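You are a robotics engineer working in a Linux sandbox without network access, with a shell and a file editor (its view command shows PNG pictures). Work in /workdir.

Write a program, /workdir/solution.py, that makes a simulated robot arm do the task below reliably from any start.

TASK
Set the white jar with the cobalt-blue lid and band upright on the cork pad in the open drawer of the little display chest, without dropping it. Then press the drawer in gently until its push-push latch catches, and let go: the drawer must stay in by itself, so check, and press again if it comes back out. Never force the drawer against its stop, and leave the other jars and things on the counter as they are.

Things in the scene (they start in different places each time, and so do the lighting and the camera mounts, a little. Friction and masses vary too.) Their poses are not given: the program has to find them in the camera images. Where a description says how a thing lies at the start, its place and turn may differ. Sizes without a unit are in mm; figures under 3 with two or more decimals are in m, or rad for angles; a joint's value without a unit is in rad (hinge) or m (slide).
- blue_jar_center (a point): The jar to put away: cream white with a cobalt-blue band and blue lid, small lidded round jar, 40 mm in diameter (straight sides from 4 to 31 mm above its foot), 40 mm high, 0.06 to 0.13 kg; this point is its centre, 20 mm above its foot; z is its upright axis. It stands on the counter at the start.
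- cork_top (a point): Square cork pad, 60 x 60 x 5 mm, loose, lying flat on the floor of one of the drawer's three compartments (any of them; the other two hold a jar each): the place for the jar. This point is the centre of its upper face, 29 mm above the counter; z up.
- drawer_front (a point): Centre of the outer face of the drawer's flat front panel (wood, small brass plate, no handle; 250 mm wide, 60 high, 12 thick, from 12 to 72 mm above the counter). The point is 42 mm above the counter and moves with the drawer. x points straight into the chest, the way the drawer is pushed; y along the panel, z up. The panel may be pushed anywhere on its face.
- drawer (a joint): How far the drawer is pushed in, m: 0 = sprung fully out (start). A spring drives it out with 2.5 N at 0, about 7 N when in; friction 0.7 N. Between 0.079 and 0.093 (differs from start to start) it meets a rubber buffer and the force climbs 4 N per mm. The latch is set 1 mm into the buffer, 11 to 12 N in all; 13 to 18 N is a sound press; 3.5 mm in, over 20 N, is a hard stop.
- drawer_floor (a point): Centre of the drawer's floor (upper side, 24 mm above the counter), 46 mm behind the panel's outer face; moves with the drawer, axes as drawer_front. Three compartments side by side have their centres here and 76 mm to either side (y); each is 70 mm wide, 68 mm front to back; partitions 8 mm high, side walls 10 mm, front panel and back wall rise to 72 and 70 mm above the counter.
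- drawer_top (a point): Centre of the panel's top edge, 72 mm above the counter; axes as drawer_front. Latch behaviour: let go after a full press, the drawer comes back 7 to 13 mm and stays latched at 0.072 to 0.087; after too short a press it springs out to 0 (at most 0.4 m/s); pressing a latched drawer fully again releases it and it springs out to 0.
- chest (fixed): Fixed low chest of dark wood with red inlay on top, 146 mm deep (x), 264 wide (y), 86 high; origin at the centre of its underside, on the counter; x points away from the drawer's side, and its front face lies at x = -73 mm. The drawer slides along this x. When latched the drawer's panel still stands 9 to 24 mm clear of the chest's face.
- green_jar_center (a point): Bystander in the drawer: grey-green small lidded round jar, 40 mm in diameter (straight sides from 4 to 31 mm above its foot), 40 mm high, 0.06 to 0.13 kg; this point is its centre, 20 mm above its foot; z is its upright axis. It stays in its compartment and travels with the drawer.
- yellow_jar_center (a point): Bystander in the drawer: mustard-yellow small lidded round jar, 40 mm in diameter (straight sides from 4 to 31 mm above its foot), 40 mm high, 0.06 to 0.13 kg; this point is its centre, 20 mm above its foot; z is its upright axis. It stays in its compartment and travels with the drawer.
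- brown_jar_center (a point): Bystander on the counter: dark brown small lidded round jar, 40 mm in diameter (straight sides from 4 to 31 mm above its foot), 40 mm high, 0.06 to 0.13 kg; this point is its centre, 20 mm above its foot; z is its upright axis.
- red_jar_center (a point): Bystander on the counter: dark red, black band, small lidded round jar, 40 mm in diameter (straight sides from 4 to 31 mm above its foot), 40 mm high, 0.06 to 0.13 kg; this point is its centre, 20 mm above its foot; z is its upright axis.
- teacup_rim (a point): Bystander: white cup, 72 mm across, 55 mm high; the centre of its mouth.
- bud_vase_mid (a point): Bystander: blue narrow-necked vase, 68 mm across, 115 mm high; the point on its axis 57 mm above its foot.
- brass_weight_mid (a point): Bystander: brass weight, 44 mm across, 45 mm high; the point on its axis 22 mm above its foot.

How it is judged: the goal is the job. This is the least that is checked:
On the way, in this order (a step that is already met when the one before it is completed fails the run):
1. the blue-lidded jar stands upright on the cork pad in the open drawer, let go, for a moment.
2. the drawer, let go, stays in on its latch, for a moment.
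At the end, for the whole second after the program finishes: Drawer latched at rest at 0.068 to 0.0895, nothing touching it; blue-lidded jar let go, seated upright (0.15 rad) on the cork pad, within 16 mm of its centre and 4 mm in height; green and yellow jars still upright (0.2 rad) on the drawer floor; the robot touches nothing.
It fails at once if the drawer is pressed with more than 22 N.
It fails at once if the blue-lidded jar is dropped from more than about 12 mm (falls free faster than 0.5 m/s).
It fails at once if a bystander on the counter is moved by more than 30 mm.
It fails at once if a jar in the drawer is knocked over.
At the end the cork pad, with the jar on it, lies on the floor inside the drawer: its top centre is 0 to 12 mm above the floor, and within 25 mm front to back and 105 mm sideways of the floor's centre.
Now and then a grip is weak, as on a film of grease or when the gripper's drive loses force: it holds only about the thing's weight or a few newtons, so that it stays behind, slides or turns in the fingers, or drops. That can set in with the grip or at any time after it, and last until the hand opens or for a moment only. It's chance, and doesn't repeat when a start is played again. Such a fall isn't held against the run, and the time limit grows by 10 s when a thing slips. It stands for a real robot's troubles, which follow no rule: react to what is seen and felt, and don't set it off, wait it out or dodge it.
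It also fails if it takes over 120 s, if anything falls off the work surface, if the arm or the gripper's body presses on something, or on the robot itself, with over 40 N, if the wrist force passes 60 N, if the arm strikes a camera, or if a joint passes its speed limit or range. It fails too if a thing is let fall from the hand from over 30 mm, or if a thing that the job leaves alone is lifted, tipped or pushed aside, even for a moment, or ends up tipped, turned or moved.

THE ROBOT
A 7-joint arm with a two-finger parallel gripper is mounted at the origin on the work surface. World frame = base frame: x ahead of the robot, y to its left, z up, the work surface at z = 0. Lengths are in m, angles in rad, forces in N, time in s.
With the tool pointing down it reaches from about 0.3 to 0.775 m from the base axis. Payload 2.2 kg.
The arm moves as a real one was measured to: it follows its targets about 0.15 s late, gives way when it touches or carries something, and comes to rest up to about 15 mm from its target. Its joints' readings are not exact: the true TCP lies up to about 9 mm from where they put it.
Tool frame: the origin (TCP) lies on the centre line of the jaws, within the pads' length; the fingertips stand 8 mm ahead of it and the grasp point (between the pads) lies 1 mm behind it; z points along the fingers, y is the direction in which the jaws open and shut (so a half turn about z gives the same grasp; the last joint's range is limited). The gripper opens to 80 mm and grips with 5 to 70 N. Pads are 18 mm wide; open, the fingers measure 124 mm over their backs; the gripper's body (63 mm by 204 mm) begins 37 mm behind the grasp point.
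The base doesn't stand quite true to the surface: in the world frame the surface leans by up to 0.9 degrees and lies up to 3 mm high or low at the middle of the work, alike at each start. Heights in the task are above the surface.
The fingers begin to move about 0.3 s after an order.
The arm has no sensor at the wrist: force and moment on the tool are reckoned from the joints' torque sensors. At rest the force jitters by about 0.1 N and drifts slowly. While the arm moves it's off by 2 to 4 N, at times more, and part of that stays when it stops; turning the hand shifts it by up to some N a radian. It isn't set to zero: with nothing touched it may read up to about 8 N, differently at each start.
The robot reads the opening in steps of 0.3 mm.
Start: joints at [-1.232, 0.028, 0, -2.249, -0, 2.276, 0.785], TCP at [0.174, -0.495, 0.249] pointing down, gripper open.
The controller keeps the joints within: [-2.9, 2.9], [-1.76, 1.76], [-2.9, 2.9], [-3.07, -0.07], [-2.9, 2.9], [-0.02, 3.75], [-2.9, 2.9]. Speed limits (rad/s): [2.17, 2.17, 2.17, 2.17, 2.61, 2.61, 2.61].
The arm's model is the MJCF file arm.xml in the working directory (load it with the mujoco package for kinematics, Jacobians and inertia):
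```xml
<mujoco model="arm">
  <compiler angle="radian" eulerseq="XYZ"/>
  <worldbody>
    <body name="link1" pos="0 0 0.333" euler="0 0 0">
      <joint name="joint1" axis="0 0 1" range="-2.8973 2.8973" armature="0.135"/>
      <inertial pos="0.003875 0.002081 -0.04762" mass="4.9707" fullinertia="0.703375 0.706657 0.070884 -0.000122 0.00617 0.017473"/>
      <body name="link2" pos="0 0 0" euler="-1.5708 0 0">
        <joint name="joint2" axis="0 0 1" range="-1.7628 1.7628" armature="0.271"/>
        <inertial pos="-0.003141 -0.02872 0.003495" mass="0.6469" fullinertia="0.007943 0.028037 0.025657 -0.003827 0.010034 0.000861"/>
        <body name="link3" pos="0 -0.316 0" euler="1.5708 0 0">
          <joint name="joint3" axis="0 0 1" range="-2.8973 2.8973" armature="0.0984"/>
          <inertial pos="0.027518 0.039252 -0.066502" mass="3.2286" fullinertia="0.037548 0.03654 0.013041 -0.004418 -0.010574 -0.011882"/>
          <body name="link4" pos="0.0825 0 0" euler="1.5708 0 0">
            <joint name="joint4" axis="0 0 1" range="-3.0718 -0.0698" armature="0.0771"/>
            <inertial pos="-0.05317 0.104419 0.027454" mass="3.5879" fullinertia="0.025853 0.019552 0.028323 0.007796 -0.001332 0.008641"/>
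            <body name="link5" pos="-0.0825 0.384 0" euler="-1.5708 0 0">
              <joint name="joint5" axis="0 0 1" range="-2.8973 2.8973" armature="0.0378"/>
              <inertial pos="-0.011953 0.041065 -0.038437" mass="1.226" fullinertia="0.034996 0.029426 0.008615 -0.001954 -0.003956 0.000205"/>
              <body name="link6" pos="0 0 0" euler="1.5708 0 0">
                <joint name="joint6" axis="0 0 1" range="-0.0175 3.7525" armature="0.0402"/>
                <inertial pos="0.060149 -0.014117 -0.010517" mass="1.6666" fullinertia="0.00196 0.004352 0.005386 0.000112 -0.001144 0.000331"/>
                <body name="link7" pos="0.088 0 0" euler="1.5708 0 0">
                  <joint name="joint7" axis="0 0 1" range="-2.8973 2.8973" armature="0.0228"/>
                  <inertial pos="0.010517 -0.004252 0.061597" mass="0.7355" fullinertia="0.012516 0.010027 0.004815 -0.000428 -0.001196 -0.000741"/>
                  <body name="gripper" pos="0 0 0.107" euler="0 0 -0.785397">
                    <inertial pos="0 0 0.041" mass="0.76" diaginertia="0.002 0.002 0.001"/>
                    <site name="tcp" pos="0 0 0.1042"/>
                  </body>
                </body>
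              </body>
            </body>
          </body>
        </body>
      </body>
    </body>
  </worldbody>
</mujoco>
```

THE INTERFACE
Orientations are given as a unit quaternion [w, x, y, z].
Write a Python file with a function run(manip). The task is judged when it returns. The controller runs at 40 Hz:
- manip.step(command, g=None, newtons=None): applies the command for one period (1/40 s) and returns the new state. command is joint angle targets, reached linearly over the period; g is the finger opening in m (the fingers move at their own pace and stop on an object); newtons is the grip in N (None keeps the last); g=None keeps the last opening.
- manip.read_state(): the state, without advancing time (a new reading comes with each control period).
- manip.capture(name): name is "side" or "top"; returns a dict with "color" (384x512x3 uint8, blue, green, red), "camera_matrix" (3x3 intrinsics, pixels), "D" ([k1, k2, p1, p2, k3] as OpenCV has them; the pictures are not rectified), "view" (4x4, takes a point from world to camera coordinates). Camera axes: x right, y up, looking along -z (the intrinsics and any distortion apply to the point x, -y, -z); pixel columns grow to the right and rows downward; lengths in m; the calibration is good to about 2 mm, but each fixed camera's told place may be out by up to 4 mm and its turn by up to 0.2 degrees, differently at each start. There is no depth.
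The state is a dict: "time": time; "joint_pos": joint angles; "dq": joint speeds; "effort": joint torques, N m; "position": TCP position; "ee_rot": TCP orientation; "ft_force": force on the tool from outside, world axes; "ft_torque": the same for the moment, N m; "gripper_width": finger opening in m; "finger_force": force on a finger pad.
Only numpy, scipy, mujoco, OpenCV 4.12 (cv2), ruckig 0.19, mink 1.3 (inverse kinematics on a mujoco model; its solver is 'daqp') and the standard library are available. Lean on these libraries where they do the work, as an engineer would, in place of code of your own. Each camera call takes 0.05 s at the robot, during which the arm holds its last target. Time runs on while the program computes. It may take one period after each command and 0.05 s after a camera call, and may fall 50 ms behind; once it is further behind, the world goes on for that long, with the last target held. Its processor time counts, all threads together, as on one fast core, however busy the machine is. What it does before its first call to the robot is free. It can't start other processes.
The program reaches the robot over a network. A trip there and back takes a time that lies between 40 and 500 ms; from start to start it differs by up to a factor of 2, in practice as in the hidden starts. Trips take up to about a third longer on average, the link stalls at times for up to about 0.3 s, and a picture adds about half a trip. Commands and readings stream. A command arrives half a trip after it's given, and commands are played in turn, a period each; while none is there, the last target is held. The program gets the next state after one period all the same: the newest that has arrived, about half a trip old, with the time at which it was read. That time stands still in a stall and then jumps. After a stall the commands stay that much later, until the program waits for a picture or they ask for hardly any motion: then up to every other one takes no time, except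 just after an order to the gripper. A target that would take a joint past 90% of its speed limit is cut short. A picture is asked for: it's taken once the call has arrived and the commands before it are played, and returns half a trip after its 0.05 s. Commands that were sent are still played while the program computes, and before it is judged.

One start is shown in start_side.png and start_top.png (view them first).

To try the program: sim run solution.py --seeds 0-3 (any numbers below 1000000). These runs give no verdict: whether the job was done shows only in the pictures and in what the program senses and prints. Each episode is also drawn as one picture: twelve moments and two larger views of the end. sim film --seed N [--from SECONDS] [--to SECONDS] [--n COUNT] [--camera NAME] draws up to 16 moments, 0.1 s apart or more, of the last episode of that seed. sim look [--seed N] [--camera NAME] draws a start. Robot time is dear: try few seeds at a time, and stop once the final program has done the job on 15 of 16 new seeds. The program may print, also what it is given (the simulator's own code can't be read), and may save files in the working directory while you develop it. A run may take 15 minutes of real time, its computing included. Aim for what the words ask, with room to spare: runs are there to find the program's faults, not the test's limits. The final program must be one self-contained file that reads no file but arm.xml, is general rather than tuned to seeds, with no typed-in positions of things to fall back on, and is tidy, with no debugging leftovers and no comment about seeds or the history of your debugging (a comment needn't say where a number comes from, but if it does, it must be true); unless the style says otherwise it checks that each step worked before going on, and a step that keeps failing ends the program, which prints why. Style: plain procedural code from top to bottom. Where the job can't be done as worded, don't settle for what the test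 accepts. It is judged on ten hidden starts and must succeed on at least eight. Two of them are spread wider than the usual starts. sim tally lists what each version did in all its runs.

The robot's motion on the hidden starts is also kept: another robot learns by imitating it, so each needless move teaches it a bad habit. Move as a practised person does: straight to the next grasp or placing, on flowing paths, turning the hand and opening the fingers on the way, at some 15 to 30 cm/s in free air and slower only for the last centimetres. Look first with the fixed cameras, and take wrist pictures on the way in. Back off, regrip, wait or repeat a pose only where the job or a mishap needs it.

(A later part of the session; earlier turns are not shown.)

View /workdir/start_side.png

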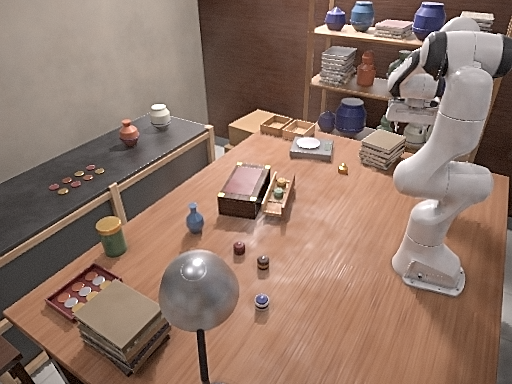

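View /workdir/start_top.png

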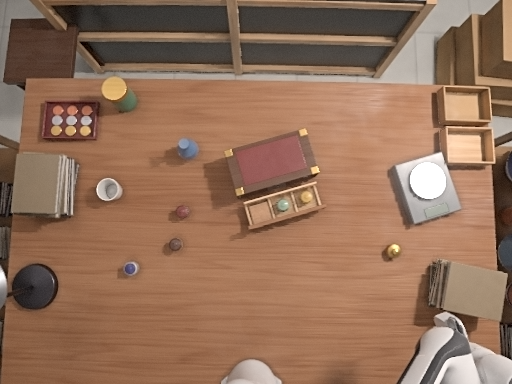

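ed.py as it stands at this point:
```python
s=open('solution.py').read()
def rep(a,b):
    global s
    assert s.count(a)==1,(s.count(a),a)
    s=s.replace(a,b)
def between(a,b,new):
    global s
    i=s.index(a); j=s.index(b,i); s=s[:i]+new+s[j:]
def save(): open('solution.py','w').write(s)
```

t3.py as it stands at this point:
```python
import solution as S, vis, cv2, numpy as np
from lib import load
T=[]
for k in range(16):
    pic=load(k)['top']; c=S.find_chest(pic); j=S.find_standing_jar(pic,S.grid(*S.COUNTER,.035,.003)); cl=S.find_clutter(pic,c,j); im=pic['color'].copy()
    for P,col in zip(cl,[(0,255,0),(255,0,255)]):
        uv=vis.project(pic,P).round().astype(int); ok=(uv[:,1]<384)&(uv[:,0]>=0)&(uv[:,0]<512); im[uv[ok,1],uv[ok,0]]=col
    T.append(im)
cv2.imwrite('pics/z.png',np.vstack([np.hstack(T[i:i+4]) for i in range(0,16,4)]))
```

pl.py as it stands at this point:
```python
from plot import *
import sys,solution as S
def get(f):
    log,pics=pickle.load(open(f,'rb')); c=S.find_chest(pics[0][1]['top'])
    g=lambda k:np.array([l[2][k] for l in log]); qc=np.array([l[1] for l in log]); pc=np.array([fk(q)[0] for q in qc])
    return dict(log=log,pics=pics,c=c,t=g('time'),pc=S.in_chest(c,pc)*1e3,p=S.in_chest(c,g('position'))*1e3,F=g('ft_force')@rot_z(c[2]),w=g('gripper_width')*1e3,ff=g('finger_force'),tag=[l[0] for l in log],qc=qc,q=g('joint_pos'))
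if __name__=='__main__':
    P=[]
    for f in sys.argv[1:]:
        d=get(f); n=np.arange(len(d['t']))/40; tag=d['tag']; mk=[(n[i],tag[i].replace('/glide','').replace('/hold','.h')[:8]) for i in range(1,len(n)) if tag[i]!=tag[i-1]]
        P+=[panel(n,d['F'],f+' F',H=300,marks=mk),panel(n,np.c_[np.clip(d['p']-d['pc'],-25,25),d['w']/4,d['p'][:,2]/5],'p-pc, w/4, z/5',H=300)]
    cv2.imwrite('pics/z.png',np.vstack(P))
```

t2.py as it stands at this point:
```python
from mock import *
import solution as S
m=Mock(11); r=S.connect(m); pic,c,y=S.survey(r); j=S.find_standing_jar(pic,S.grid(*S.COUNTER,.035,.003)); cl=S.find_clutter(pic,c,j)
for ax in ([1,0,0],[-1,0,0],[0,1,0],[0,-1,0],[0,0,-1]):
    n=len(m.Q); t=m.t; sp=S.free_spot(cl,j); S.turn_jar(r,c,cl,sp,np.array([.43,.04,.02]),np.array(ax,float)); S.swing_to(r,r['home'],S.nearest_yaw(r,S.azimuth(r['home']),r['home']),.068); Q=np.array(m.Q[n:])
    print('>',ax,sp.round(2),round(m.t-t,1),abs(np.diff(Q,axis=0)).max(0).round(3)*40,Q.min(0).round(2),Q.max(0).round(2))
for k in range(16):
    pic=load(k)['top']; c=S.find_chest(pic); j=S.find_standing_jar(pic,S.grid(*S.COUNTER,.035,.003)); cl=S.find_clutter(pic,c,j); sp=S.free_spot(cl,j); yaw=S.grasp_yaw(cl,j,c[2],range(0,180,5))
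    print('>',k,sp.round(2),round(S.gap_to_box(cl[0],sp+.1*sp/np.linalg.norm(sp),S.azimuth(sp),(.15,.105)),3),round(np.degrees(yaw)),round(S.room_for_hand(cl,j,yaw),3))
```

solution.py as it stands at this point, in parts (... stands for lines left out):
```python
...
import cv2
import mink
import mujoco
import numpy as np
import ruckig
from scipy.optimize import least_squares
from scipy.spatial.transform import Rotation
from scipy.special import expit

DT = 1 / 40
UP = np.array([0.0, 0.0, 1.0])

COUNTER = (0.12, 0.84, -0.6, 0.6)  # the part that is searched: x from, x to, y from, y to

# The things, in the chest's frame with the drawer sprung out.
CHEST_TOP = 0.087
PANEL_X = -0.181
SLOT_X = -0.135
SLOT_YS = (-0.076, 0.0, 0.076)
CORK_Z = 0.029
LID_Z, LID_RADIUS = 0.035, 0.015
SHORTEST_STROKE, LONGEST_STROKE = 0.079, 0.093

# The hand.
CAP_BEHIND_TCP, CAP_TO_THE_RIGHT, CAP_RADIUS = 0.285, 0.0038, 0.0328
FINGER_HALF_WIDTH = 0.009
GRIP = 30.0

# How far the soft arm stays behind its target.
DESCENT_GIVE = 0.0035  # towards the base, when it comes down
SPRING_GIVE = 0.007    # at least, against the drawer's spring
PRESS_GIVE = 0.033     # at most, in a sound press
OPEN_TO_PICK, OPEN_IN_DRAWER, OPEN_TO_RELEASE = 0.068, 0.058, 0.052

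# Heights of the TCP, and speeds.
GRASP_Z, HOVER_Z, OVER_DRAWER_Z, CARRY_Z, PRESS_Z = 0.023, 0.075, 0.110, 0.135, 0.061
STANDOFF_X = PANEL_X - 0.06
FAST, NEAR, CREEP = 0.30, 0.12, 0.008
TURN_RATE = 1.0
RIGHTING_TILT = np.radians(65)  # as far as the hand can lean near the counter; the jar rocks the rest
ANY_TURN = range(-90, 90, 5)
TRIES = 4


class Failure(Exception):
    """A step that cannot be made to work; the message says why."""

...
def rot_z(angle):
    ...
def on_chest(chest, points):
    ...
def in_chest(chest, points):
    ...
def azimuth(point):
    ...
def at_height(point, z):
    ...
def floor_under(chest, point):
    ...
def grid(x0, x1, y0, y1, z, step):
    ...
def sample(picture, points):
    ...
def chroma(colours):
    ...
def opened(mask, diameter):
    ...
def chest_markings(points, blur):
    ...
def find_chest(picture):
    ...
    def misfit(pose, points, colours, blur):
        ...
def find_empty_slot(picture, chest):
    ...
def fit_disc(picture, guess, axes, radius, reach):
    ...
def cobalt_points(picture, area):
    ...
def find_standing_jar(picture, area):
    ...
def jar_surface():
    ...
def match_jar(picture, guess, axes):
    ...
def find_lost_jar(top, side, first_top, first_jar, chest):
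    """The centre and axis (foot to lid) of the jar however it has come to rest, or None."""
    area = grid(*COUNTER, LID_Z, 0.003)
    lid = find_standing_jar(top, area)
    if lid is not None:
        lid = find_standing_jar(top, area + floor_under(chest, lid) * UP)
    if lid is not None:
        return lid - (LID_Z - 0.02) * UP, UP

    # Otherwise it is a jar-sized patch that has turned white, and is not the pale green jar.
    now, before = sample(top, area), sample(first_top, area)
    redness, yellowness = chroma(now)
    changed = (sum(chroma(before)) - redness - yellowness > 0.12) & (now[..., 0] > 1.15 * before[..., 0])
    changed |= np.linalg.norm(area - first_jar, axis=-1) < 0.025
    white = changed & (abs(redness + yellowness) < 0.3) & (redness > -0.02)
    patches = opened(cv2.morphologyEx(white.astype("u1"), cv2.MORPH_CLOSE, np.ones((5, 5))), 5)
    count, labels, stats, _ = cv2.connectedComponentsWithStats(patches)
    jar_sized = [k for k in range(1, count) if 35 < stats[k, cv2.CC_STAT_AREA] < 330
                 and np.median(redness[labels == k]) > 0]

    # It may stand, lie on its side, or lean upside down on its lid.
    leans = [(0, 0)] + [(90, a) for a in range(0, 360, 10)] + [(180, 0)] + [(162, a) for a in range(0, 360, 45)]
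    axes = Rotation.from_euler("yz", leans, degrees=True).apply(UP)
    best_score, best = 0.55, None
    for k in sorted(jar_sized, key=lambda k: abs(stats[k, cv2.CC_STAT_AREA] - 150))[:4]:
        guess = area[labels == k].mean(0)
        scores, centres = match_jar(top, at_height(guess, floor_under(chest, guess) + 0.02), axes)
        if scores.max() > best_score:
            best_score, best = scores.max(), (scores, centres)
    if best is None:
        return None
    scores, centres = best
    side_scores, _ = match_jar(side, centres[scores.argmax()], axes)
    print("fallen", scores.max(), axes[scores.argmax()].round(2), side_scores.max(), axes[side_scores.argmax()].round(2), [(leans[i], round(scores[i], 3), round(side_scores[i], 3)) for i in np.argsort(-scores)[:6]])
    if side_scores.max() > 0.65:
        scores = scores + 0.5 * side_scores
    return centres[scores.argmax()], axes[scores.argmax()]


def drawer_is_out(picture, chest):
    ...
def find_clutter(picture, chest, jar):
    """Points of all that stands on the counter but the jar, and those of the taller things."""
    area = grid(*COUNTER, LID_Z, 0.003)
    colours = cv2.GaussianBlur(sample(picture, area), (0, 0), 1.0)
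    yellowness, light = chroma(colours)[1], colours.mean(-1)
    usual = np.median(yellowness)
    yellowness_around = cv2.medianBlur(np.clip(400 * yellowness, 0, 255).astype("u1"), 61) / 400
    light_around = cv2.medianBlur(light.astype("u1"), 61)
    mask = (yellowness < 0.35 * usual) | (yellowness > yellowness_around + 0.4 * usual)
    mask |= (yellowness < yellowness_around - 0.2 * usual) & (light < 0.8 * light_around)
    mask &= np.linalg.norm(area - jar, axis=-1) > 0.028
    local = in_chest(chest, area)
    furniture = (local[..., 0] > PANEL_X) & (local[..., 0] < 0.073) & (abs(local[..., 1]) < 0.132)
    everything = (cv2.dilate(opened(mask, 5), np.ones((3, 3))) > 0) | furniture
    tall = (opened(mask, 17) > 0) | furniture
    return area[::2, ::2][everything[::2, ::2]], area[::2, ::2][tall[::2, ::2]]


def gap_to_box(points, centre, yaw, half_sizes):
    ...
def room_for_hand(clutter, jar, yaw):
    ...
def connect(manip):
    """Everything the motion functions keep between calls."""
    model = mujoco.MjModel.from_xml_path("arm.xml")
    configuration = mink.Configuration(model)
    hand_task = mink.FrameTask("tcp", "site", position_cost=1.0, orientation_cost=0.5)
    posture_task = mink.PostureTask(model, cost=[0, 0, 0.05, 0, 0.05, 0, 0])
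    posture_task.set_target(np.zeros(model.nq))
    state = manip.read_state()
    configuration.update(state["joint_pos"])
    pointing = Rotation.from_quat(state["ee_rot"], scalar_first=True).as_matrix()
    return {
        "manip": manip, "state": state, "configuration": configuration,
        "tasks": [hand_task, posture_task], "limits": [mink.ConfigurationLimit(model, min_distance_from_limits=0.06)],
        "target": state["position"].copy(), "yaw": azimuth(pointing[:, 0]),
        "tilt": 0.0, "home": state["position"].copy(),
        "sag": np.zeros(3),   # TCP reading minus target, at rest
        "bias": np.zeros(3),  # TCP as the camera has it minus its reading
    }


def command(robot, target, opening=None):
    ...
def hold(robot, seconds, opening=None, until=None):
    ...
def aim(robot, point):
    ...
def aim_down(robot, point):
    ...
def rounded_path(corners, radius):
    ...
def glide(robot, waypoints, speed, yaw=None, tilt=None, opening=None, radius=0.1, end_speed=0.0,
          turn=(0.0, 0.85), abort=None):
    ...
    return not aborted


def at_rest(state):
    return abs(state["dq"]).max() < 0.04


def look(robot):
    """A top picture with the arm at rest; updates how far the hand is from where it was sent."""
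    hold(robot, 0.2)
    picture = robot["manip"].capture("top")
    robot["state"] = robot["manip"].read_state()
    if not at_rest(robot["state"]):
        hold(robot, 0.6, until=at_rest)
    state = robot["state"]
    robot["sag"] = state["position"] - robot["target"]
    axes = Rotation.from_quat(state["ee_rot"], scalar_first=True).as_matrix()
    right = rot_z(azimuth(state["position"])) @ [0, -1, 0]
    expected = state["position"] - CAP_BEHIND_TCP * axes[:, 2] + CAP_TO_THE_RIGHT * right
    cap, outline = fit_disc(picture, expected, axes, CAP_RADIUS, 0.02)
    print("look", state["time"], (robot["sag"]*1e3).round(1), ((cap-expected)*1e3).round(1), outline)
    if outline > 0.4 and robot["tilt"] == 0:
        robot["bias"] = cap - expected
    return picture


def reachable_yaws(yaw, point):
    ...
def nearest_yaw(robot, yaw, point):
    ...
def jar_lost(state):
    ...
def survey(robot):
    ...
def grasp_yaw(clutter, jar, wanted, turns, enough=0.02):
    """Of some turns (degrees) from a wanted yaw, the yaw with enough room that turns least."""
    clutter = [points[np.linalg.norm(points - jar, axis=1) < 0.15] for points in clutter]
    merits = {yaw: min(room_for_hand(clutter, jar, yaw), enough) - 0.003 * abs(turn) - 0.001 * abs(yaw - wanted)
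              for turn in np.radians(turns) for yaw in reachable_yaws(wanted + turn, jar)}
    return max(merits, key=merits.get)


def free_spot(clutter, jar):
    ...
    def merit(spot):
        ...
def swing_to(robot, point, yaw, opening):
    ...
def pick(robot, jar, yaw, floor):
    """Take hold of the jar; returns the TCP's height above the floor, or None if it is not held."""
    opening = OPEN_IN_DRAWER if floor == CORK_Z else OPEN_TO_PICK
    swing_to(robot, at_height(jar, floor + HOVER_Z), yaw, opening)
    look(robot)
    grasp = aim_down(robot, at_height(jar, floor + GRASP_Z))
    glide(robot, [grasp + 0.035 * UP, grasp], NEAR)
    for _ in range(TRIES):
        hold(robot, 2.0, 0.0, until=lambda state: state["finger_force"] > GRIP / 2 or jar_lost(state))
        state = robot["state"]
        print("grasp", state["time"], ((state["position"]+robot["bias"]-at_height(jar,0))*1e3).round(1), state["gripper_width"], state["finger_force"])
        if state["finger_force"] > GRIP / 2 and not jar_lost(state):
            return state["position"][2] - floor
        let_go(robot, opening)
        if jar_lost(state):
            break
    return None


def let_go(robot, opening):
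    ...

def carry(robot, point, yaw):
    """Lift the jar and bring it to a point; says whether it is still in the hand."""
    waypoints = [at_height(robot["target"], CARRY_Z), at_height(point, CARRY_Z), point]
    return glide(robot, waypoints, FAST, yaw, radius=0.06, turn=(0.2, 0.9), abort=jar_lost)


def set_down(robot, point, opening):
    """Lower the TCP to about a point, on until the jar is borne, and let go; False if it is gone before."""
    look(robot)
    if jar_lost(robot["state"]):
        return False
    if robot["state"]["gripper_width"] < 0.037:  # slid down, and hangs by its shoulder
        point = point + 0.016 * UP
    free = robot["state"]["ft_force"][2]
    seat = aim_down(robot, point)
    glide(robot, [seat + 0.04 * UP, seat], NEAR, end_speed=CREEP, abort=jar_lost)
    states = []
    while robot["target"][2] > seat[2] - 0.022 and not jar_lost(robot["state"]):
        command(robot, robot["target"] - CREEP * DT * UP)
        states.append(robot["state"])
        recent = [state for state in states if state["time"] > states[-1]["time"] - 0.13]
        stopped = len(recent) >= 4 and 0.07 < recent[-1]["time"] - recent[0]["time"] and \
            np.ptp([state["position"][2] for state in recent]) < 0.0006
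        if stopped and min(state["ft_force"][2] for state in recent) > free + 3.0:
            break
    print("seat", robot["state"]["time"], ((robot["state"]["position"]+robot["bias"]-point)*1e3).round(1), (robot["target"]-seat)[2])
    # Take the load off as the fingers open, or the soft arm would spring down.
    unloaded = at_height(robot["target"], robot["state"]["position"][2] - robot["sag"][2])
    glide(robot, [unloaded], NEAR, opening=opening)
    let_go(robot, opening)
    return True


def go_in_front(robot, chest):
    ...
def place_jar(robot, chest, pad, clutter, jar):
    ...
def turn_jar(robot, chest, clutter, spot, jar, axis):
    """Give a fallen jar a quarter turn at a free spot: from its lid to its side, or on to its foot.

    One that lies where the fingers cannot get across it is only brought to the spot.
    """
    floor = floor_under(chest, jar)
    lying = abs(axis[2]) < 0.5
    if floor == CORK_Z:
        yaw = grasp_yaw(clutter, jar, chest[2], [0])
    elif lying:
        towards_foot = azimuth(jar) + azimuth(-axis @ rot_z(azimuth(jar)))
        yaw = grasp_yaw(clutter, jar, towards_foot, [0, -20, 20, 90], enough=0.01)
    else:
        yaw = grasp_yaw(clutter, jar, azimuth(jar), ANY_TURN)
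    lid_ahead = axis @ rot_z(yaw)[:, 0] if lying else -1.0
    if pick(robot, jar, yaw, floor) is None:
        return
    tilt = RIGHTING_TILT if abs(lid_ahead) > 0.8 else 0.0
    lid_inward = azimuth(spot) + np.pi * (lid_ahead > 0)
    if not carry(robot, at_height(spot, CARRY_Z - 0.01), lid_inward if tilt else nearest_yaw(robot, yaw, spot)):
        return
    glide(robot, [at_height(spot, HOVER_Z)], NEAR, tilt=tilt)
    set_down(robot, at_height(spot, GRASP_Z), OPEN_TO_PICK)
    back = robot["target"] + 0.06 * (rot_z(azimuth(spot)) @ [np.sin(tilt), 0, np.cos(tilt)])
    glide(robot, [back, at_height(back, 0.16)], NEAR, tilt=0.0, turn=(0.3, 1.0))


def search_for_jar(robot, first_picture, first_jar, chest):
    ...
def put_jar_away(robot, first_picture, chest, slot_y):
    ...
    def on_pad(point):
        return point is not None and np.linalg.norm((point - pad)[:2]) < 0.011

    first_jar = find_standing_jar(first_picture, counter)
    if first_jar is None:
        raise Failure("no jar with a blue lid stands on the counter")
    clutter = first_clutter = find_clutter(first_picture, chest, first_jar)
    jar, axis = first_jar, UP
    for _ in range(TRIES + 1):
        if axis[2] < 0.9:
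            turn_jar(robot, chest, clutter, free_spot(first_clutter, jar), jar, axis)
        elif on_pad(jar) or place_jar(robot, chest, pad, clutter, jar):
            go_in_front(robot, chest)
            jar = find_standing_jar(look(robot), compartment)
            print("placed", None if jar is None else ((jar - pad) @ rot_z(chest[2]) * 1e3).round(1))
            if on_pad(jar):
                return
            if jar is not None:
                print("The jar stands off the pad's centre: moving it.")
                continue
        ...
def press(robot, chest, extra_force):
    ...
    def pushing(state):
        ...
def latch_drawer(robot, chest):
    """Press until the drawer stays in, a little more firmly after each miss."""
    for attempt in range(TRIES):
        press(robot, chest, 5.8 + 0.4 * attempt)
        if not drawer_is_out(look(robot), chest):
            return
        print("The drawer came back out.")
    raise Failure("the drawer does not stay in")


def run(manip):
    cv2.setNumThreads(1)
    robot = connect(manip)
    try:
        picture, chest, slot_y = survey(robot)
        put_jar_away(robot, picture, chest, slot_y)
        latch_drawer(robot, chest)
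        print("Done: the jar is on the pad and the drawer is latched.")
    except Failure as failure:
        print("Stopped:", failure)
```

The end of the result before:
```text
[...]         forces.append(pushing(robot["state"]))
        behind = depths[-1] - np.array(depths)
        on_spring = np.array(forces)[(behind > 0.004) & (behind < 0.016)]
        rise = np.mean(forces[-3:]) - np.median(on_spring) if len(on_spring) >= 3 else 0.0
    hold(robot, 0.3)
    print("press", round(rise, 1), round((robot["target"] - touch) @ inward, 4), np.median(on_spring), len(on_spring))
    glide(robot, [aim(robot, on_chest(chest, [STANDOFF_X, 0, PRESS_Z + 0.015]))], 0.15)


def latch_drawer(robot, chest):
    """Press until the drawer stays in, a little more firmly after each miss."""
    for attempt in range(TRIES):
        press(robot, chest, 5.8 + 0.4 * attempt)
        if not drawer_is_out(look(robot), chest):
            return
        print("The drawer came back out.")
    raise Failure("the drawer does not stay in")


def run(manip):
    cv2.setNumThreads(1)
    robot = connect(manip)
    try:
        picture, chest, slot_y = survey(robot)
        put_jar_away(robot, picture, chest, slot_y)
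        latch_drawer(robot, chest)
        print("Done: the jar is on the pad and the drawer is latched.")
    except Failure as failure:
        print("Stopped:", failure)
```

```bash
cd /workdir; cp solution.py with_prints.py; python - <<'E'
from ed import *
import ed,re
ed.s=re.sub(r'\n *print\("(fallen|look|grasp|seat|placed|press)",.*','',ed.s)
rep('COUNTER = (0.12, 0.84, -0.6, 0.6) ','COUNTER = (0.12, 0.84, -0.6, 0.66) ')
between('    yellowness, light = chroma(colours)[1]','    mask &= np.linalg.norm(area - jar','''    (redness, yellowness), light = chroma(colours), colours.mean(-1)
    usual = np.median(yellowness)
    yellowness_around = cv2.medianBlur(np.clip(400 * yellowness, 0, 255).astype("u1"), 61) / 400
    light_around = cv2.medianBlur(light.astype("u1"), 61)
    pale = (yellowness < 0.35 * usual) | (redness < 0.45 * np.median(redness))
    brassy = yellowness > yellowness_around + 0.4 * usual
    dark = (yellowness < yellowness_around - 0.2 * usual) & (light < 0.8 * light_around)
    mask = pale | brassy | dark
''')
rep('''GRIP = 30.0

# How''','''GRIP = 30.0
OPEN_TO_PICK, OPEN_IN_DRAWER, OPEN_TO_RELEASE = 0.068, 0.058, 0.052

# How''')
rep('''in a sound press
OPEN_TO_PICK, OPEN_IN_DRAWER, OPEN_TO_RELEASE = 0.068, 0.058, 0.052
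''','''in a sound press
''')
rep("# The things, in the chest's frame with the drawer sprung out.","# Sizes of the things; places are in the chest's frame with the drawer sprung out.")
rep('TURN_RATE = 1.0\n','TURN_RATE = 1.0\n\n')
rep('ANY_TURN = range(-90, 90, 5)','ANY_TURN = range(-90, 90, 5)  # degrees')
rep('''        "tasks": [hand_task, posture_task], "limits": [mink.ConfigurationLimit(model, min_distance_from_limits=0.06)],
        "target": state["position"].copy(), "yaw": azimuth(pointing[:, 0]),
        "tilt": 0.0, "home": state["position"].copy(),
''','''        "tasks": [hand_task, posture_task],
        "limits": [mink.ConfigurationLimit(model, min_distance_from_limits=0.06)],
        "home": state["position"].copy(),
        "target": state["position"].copy(), "yaw": azimuth(pointing[:, 0]), "tilt": 0.0,
''')
between('def set_down','    look(robot)','''def is_borne(states, free):
    """Whether the latest states show the hand stopped, and pushed up by more than in free air."""
    recent = [state for state in states if state["time"] > states[-1]["time"] - 0.13]
    return (len(recent) >= 4 and recent[-1]["time"] - recent[0]["time"] > 0.07
            and np.ptp([state["position"][2] for state in recent]) < 0.0006
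            and min(state["ft_force"][2] for state in recent) > free + 3.0)


def set_down(robot, point, opening):
    """Lower the TCP to about a point, on until the jar is borne, and let go.

    Returns False, without coming down, if the jar is gone already.
    """
''')
between('    while robot["target"][2] > seat[2]','    # Take the load','''    while (robot["target"][2] > seat[2] - 0.022
           and not jar_lost(robot["state"]) and not is_borne(states, free)):
        command(robot, robot["target"] - CREEP * DT * UP)
        states.append(robot["state"])

''')
rep('''            if on_pad(jar):
                return
''','''            if on_pad(jar):
                off_centre = np.linalg.norm((jar - pad)[:2])
                print(f"The jar stands on the pad, {1000 * off_centre:.0f} mm from the compartment's centre.")
                return
''')
rep('Done: the jar is on the pad and the drawer is latched.','Done: the drawer stays in on its latch.')
rep('''    leans = [(0, 0)] + [(90, a) for a in range(0, 360, 10)] + [(180, 0)] + [(162, a) for a in range(0, 360, 45)]
''','''    leans = [(0, 0), (180, 0)]
    leans += [(90, way) for way in range(0, 360, 10)] + [(162, way) for way in range(0, 360, 45)]
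''')
rep('''    merits = {yaw: min(room_for_hand(clutter, jar, yaw), enough) - 0.003 * abs(turn) - 0.001 * abs(yaw - wanted)
''','''    merits = {yaw: min(room_for_hand(clutter, jar, yaw), enough)
              - 0.003 * abs(turn) - 0.001 * abs(yaw - wanted)
''')
rep('''    lid_inward = azimuth(spot) + np.pi * (lid_ahead > 0)
    if not carry(robot, at_height(spot, CARRY_Z - 0.01), lid_inward if tilt else nearest_yaw(robot, yaw, spot)):
''','''    # Tilting the hand raises the end of the jar that points at the base.
    yaw = azimuth(spot) + np.pi * (lid_ahead > 0) if tilt else nearest_yaw(robot, yaw, spot)
    if not carry(robot, at_height(spot, CARRY_Z - 0.01), yaw):
''')
rep('''        press(robot, chest, 5.8 + 0.4 * attempt)''','''        press(robot, chest, BUFFER_FORCE + 0.4 * attempt)''')
rep('''# Heights of the TCP''','''# The rise above the spring's force at which a press is ended; commands under way add about 1.5 N.
BUFFER_FORCE = 5.8

# Heights of the TCP''')
save()
E
sed -i 's/range(0,180,5)/S.ANY_TURN/' t2.py; python t3.py; python t2.py | grep '>' | cut -c1-60; python - <<'E'
from pl import *
for f in ('2068315','2106333','2118087','2044494','1986555','1990174'):
    d=get(f'logs/{f}.pkl'); p=d['p']; w=d['w']; 
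    held=(abs(w-39.4)<1)&(abs(p[:,1])<150)&(abs(p[:,0]+175)<26); free=(abs(w-52)<1)&(abs(p[:,0]+175)<17)&(np.r_[0,np.diff(p[:,0])]<0)&(p[:,2]>0)
    k=np.argmax((abs(w-52)<1)&(p[:,0]<-230)&(np.arange(len(w))>np.nonzero(abs(w-39.4)<1)[0][-1])); free[k:]=False
    print(f,'foot over panel',(p[held,2].min()-24-72).round(1) if held.any() else None,'tips over panel',(p[free,2].min()-8-72).round(1))
E
awk 'length>112' solution.py
```

View /workdir/pics/z.png

```text
> [1, 0, 0] [0.21 0.27 0.  ] 22.2 [0.72 1.12 0.   1.2  0.   
> [-1, 0, 0] [0.21 0.27 0.  ] 19.9 [0.72 1.12 0.   1.2  0.  
> [0, 1, 0] [0.21 0.27 0.  ] 21.9 [0.72 1.12 0.   1.2  0.   
> [0, -1, 0] [0.21 0.27 0.  ] 18.8 [0.76 1.12 0.   1.2  0.  
> [0, 0, -1] [0.21 0.27 0.  ] 20.9 [0.72 1.12 0.   1.2  0.  
> 0 [0.25 0.26 0.  ] 0.041 -17 0.063
> 1 [0.25 0.26 0.  ] 0.054 15 0.055
> 2 [0.25 0.26 0.  ] 0.046 -2 0.041
> 3 [0.22 0.28 0.  ] 0.069 3 0.112
> 4 [0.22 0.28 0.  ] 0.021 14 0.02
> 5 [0.25 0.26 0.  ] 0.023 -5 0.034
> 6 [0.25 0.26 0.  ] 0.038 -20 0.024
> 7 [0.31 0.13 0.  ] 0.0 -9 0.094
> 8 [0.34 0.11 0.  ] 0.031 9 0.058
> 9 [0.22 0.28 0.  ] 0.037 4 0.021
> 10 [0.33 0.14 0.  ] 0.01 -12 0.044
> 11 [0.21 0.27 0.  ] 0.006 34 0.021
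> 12 [0.25 0.26 0.  ] 0.056 -11 0.058
> 13 [0.22 0.28 0.  ] 0.054 27 0.022
> 14 [0.32 0.1  0.  ] 0.0 32 0.021
> 15 [0.28 0.15 0.  ] 0.0 -16 0.031
2068315 foot over panel 12.9 tips over panel 34.2
2106333 foot over panel 36.4 tips over panel 32.8
2118087 foot over panel 25.8 tips over panel 32.7
2044494 foot over panel 38.3 tips over panel 32.8
Traceback (most recent call last):
  File "<stdin>", line 6, in <module>
ValueError: zero-size array to reduction operation minimum which has no identity
```

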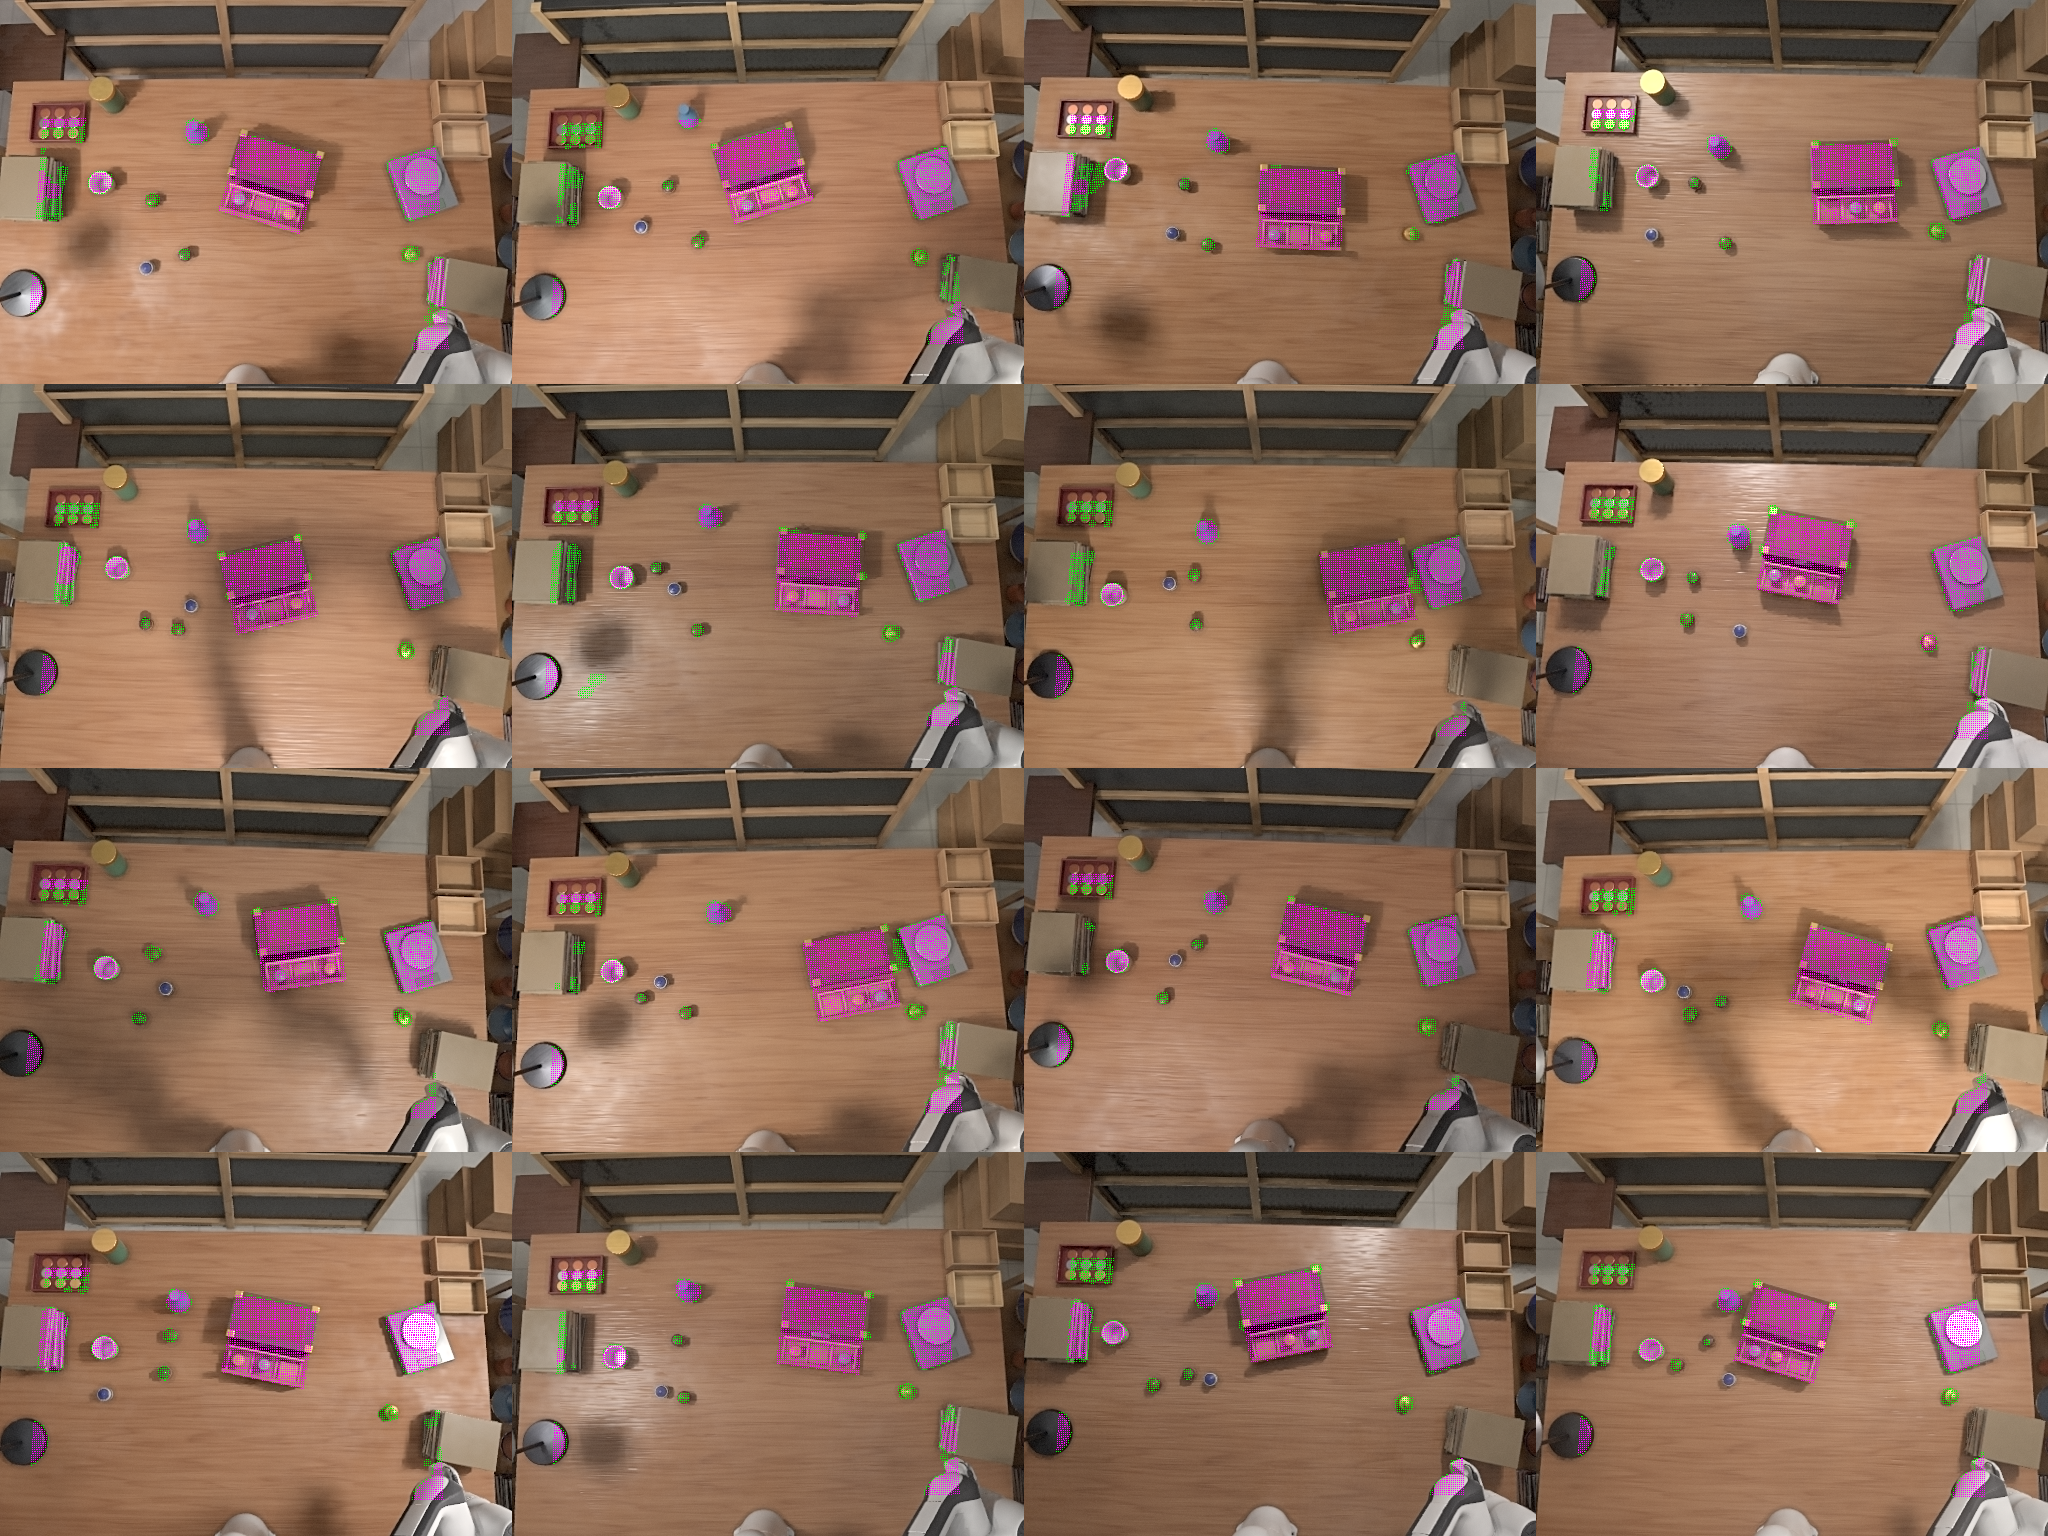

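```bash
cd /workdir; python - <<'E'
from ed import *
rep('redness < 0.45 * np','redness < 0.56 * np')
between('    everything = (cv2.dilate','    return area[::2','''    things = cv2.dilate(opened(mask, 5), np.ones((3, 3)))
    _, labels, stats, _ = cv2.connectedComponentsWithStats(things)
    larger_than_a_jar = stats[:, [cv2.CC_STAT_WIDTH, cv2.CC_STAT_HEIGHT]].max(1) > 21
    everything = (things > 0) | furniture
    tall = ((things > 0) & larger_than_a_jar[labels]) | furniture
''')
rep('and those of the taller things.','and those of the larger, taller things.')
save()
E
python t3.py; python t2.py | grep '>' | tail -16 | cut -c1-60
```

View /workdir/pics/z.png

```text
> 0 [0.25 0.26 0.  ] 0.041 -17 0.063
> 1 [0.25 0.26 0.  ] 0.054 15 0.048
> 2 [0.25 0.26 0.  ] 0.046 -2 0.041
> 3 [0.22 0.28 0.  ] 0.069 3 0.064
> 4 [0.22 0.28 0.  ] 0.021 14 0.02
> 5 [0.24 0.24 0.  ] 0.0 -5 0.028
> 6 [0.25 0.26 0.  ] 0.038 -20 0.024
> 7 [0.31 0.13 0.  ] 0.0 -9 0.094
> 8 [0.34 0.11 0.  ] 0.031 9 0.051
> 9 [0.22 0.23 0.  ] 0.028 -16 0.019
> 10 [0.33 0.14 0.  ] 0.01 -12 0.044
> 11 [0.21 0.27 0.  ] 0.006 44 0.023
> 12 [0.25 0.26 0.  ] 0.056 -11 0.048
> 13 [0.35 0.07 0.  ] 0.037 52 0.018
> 14 [0.32 0.1  0.  ] 0.0 32 0.021
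> 15 [0.28 0.15 0.  ] 0.0 -16 0.031
```

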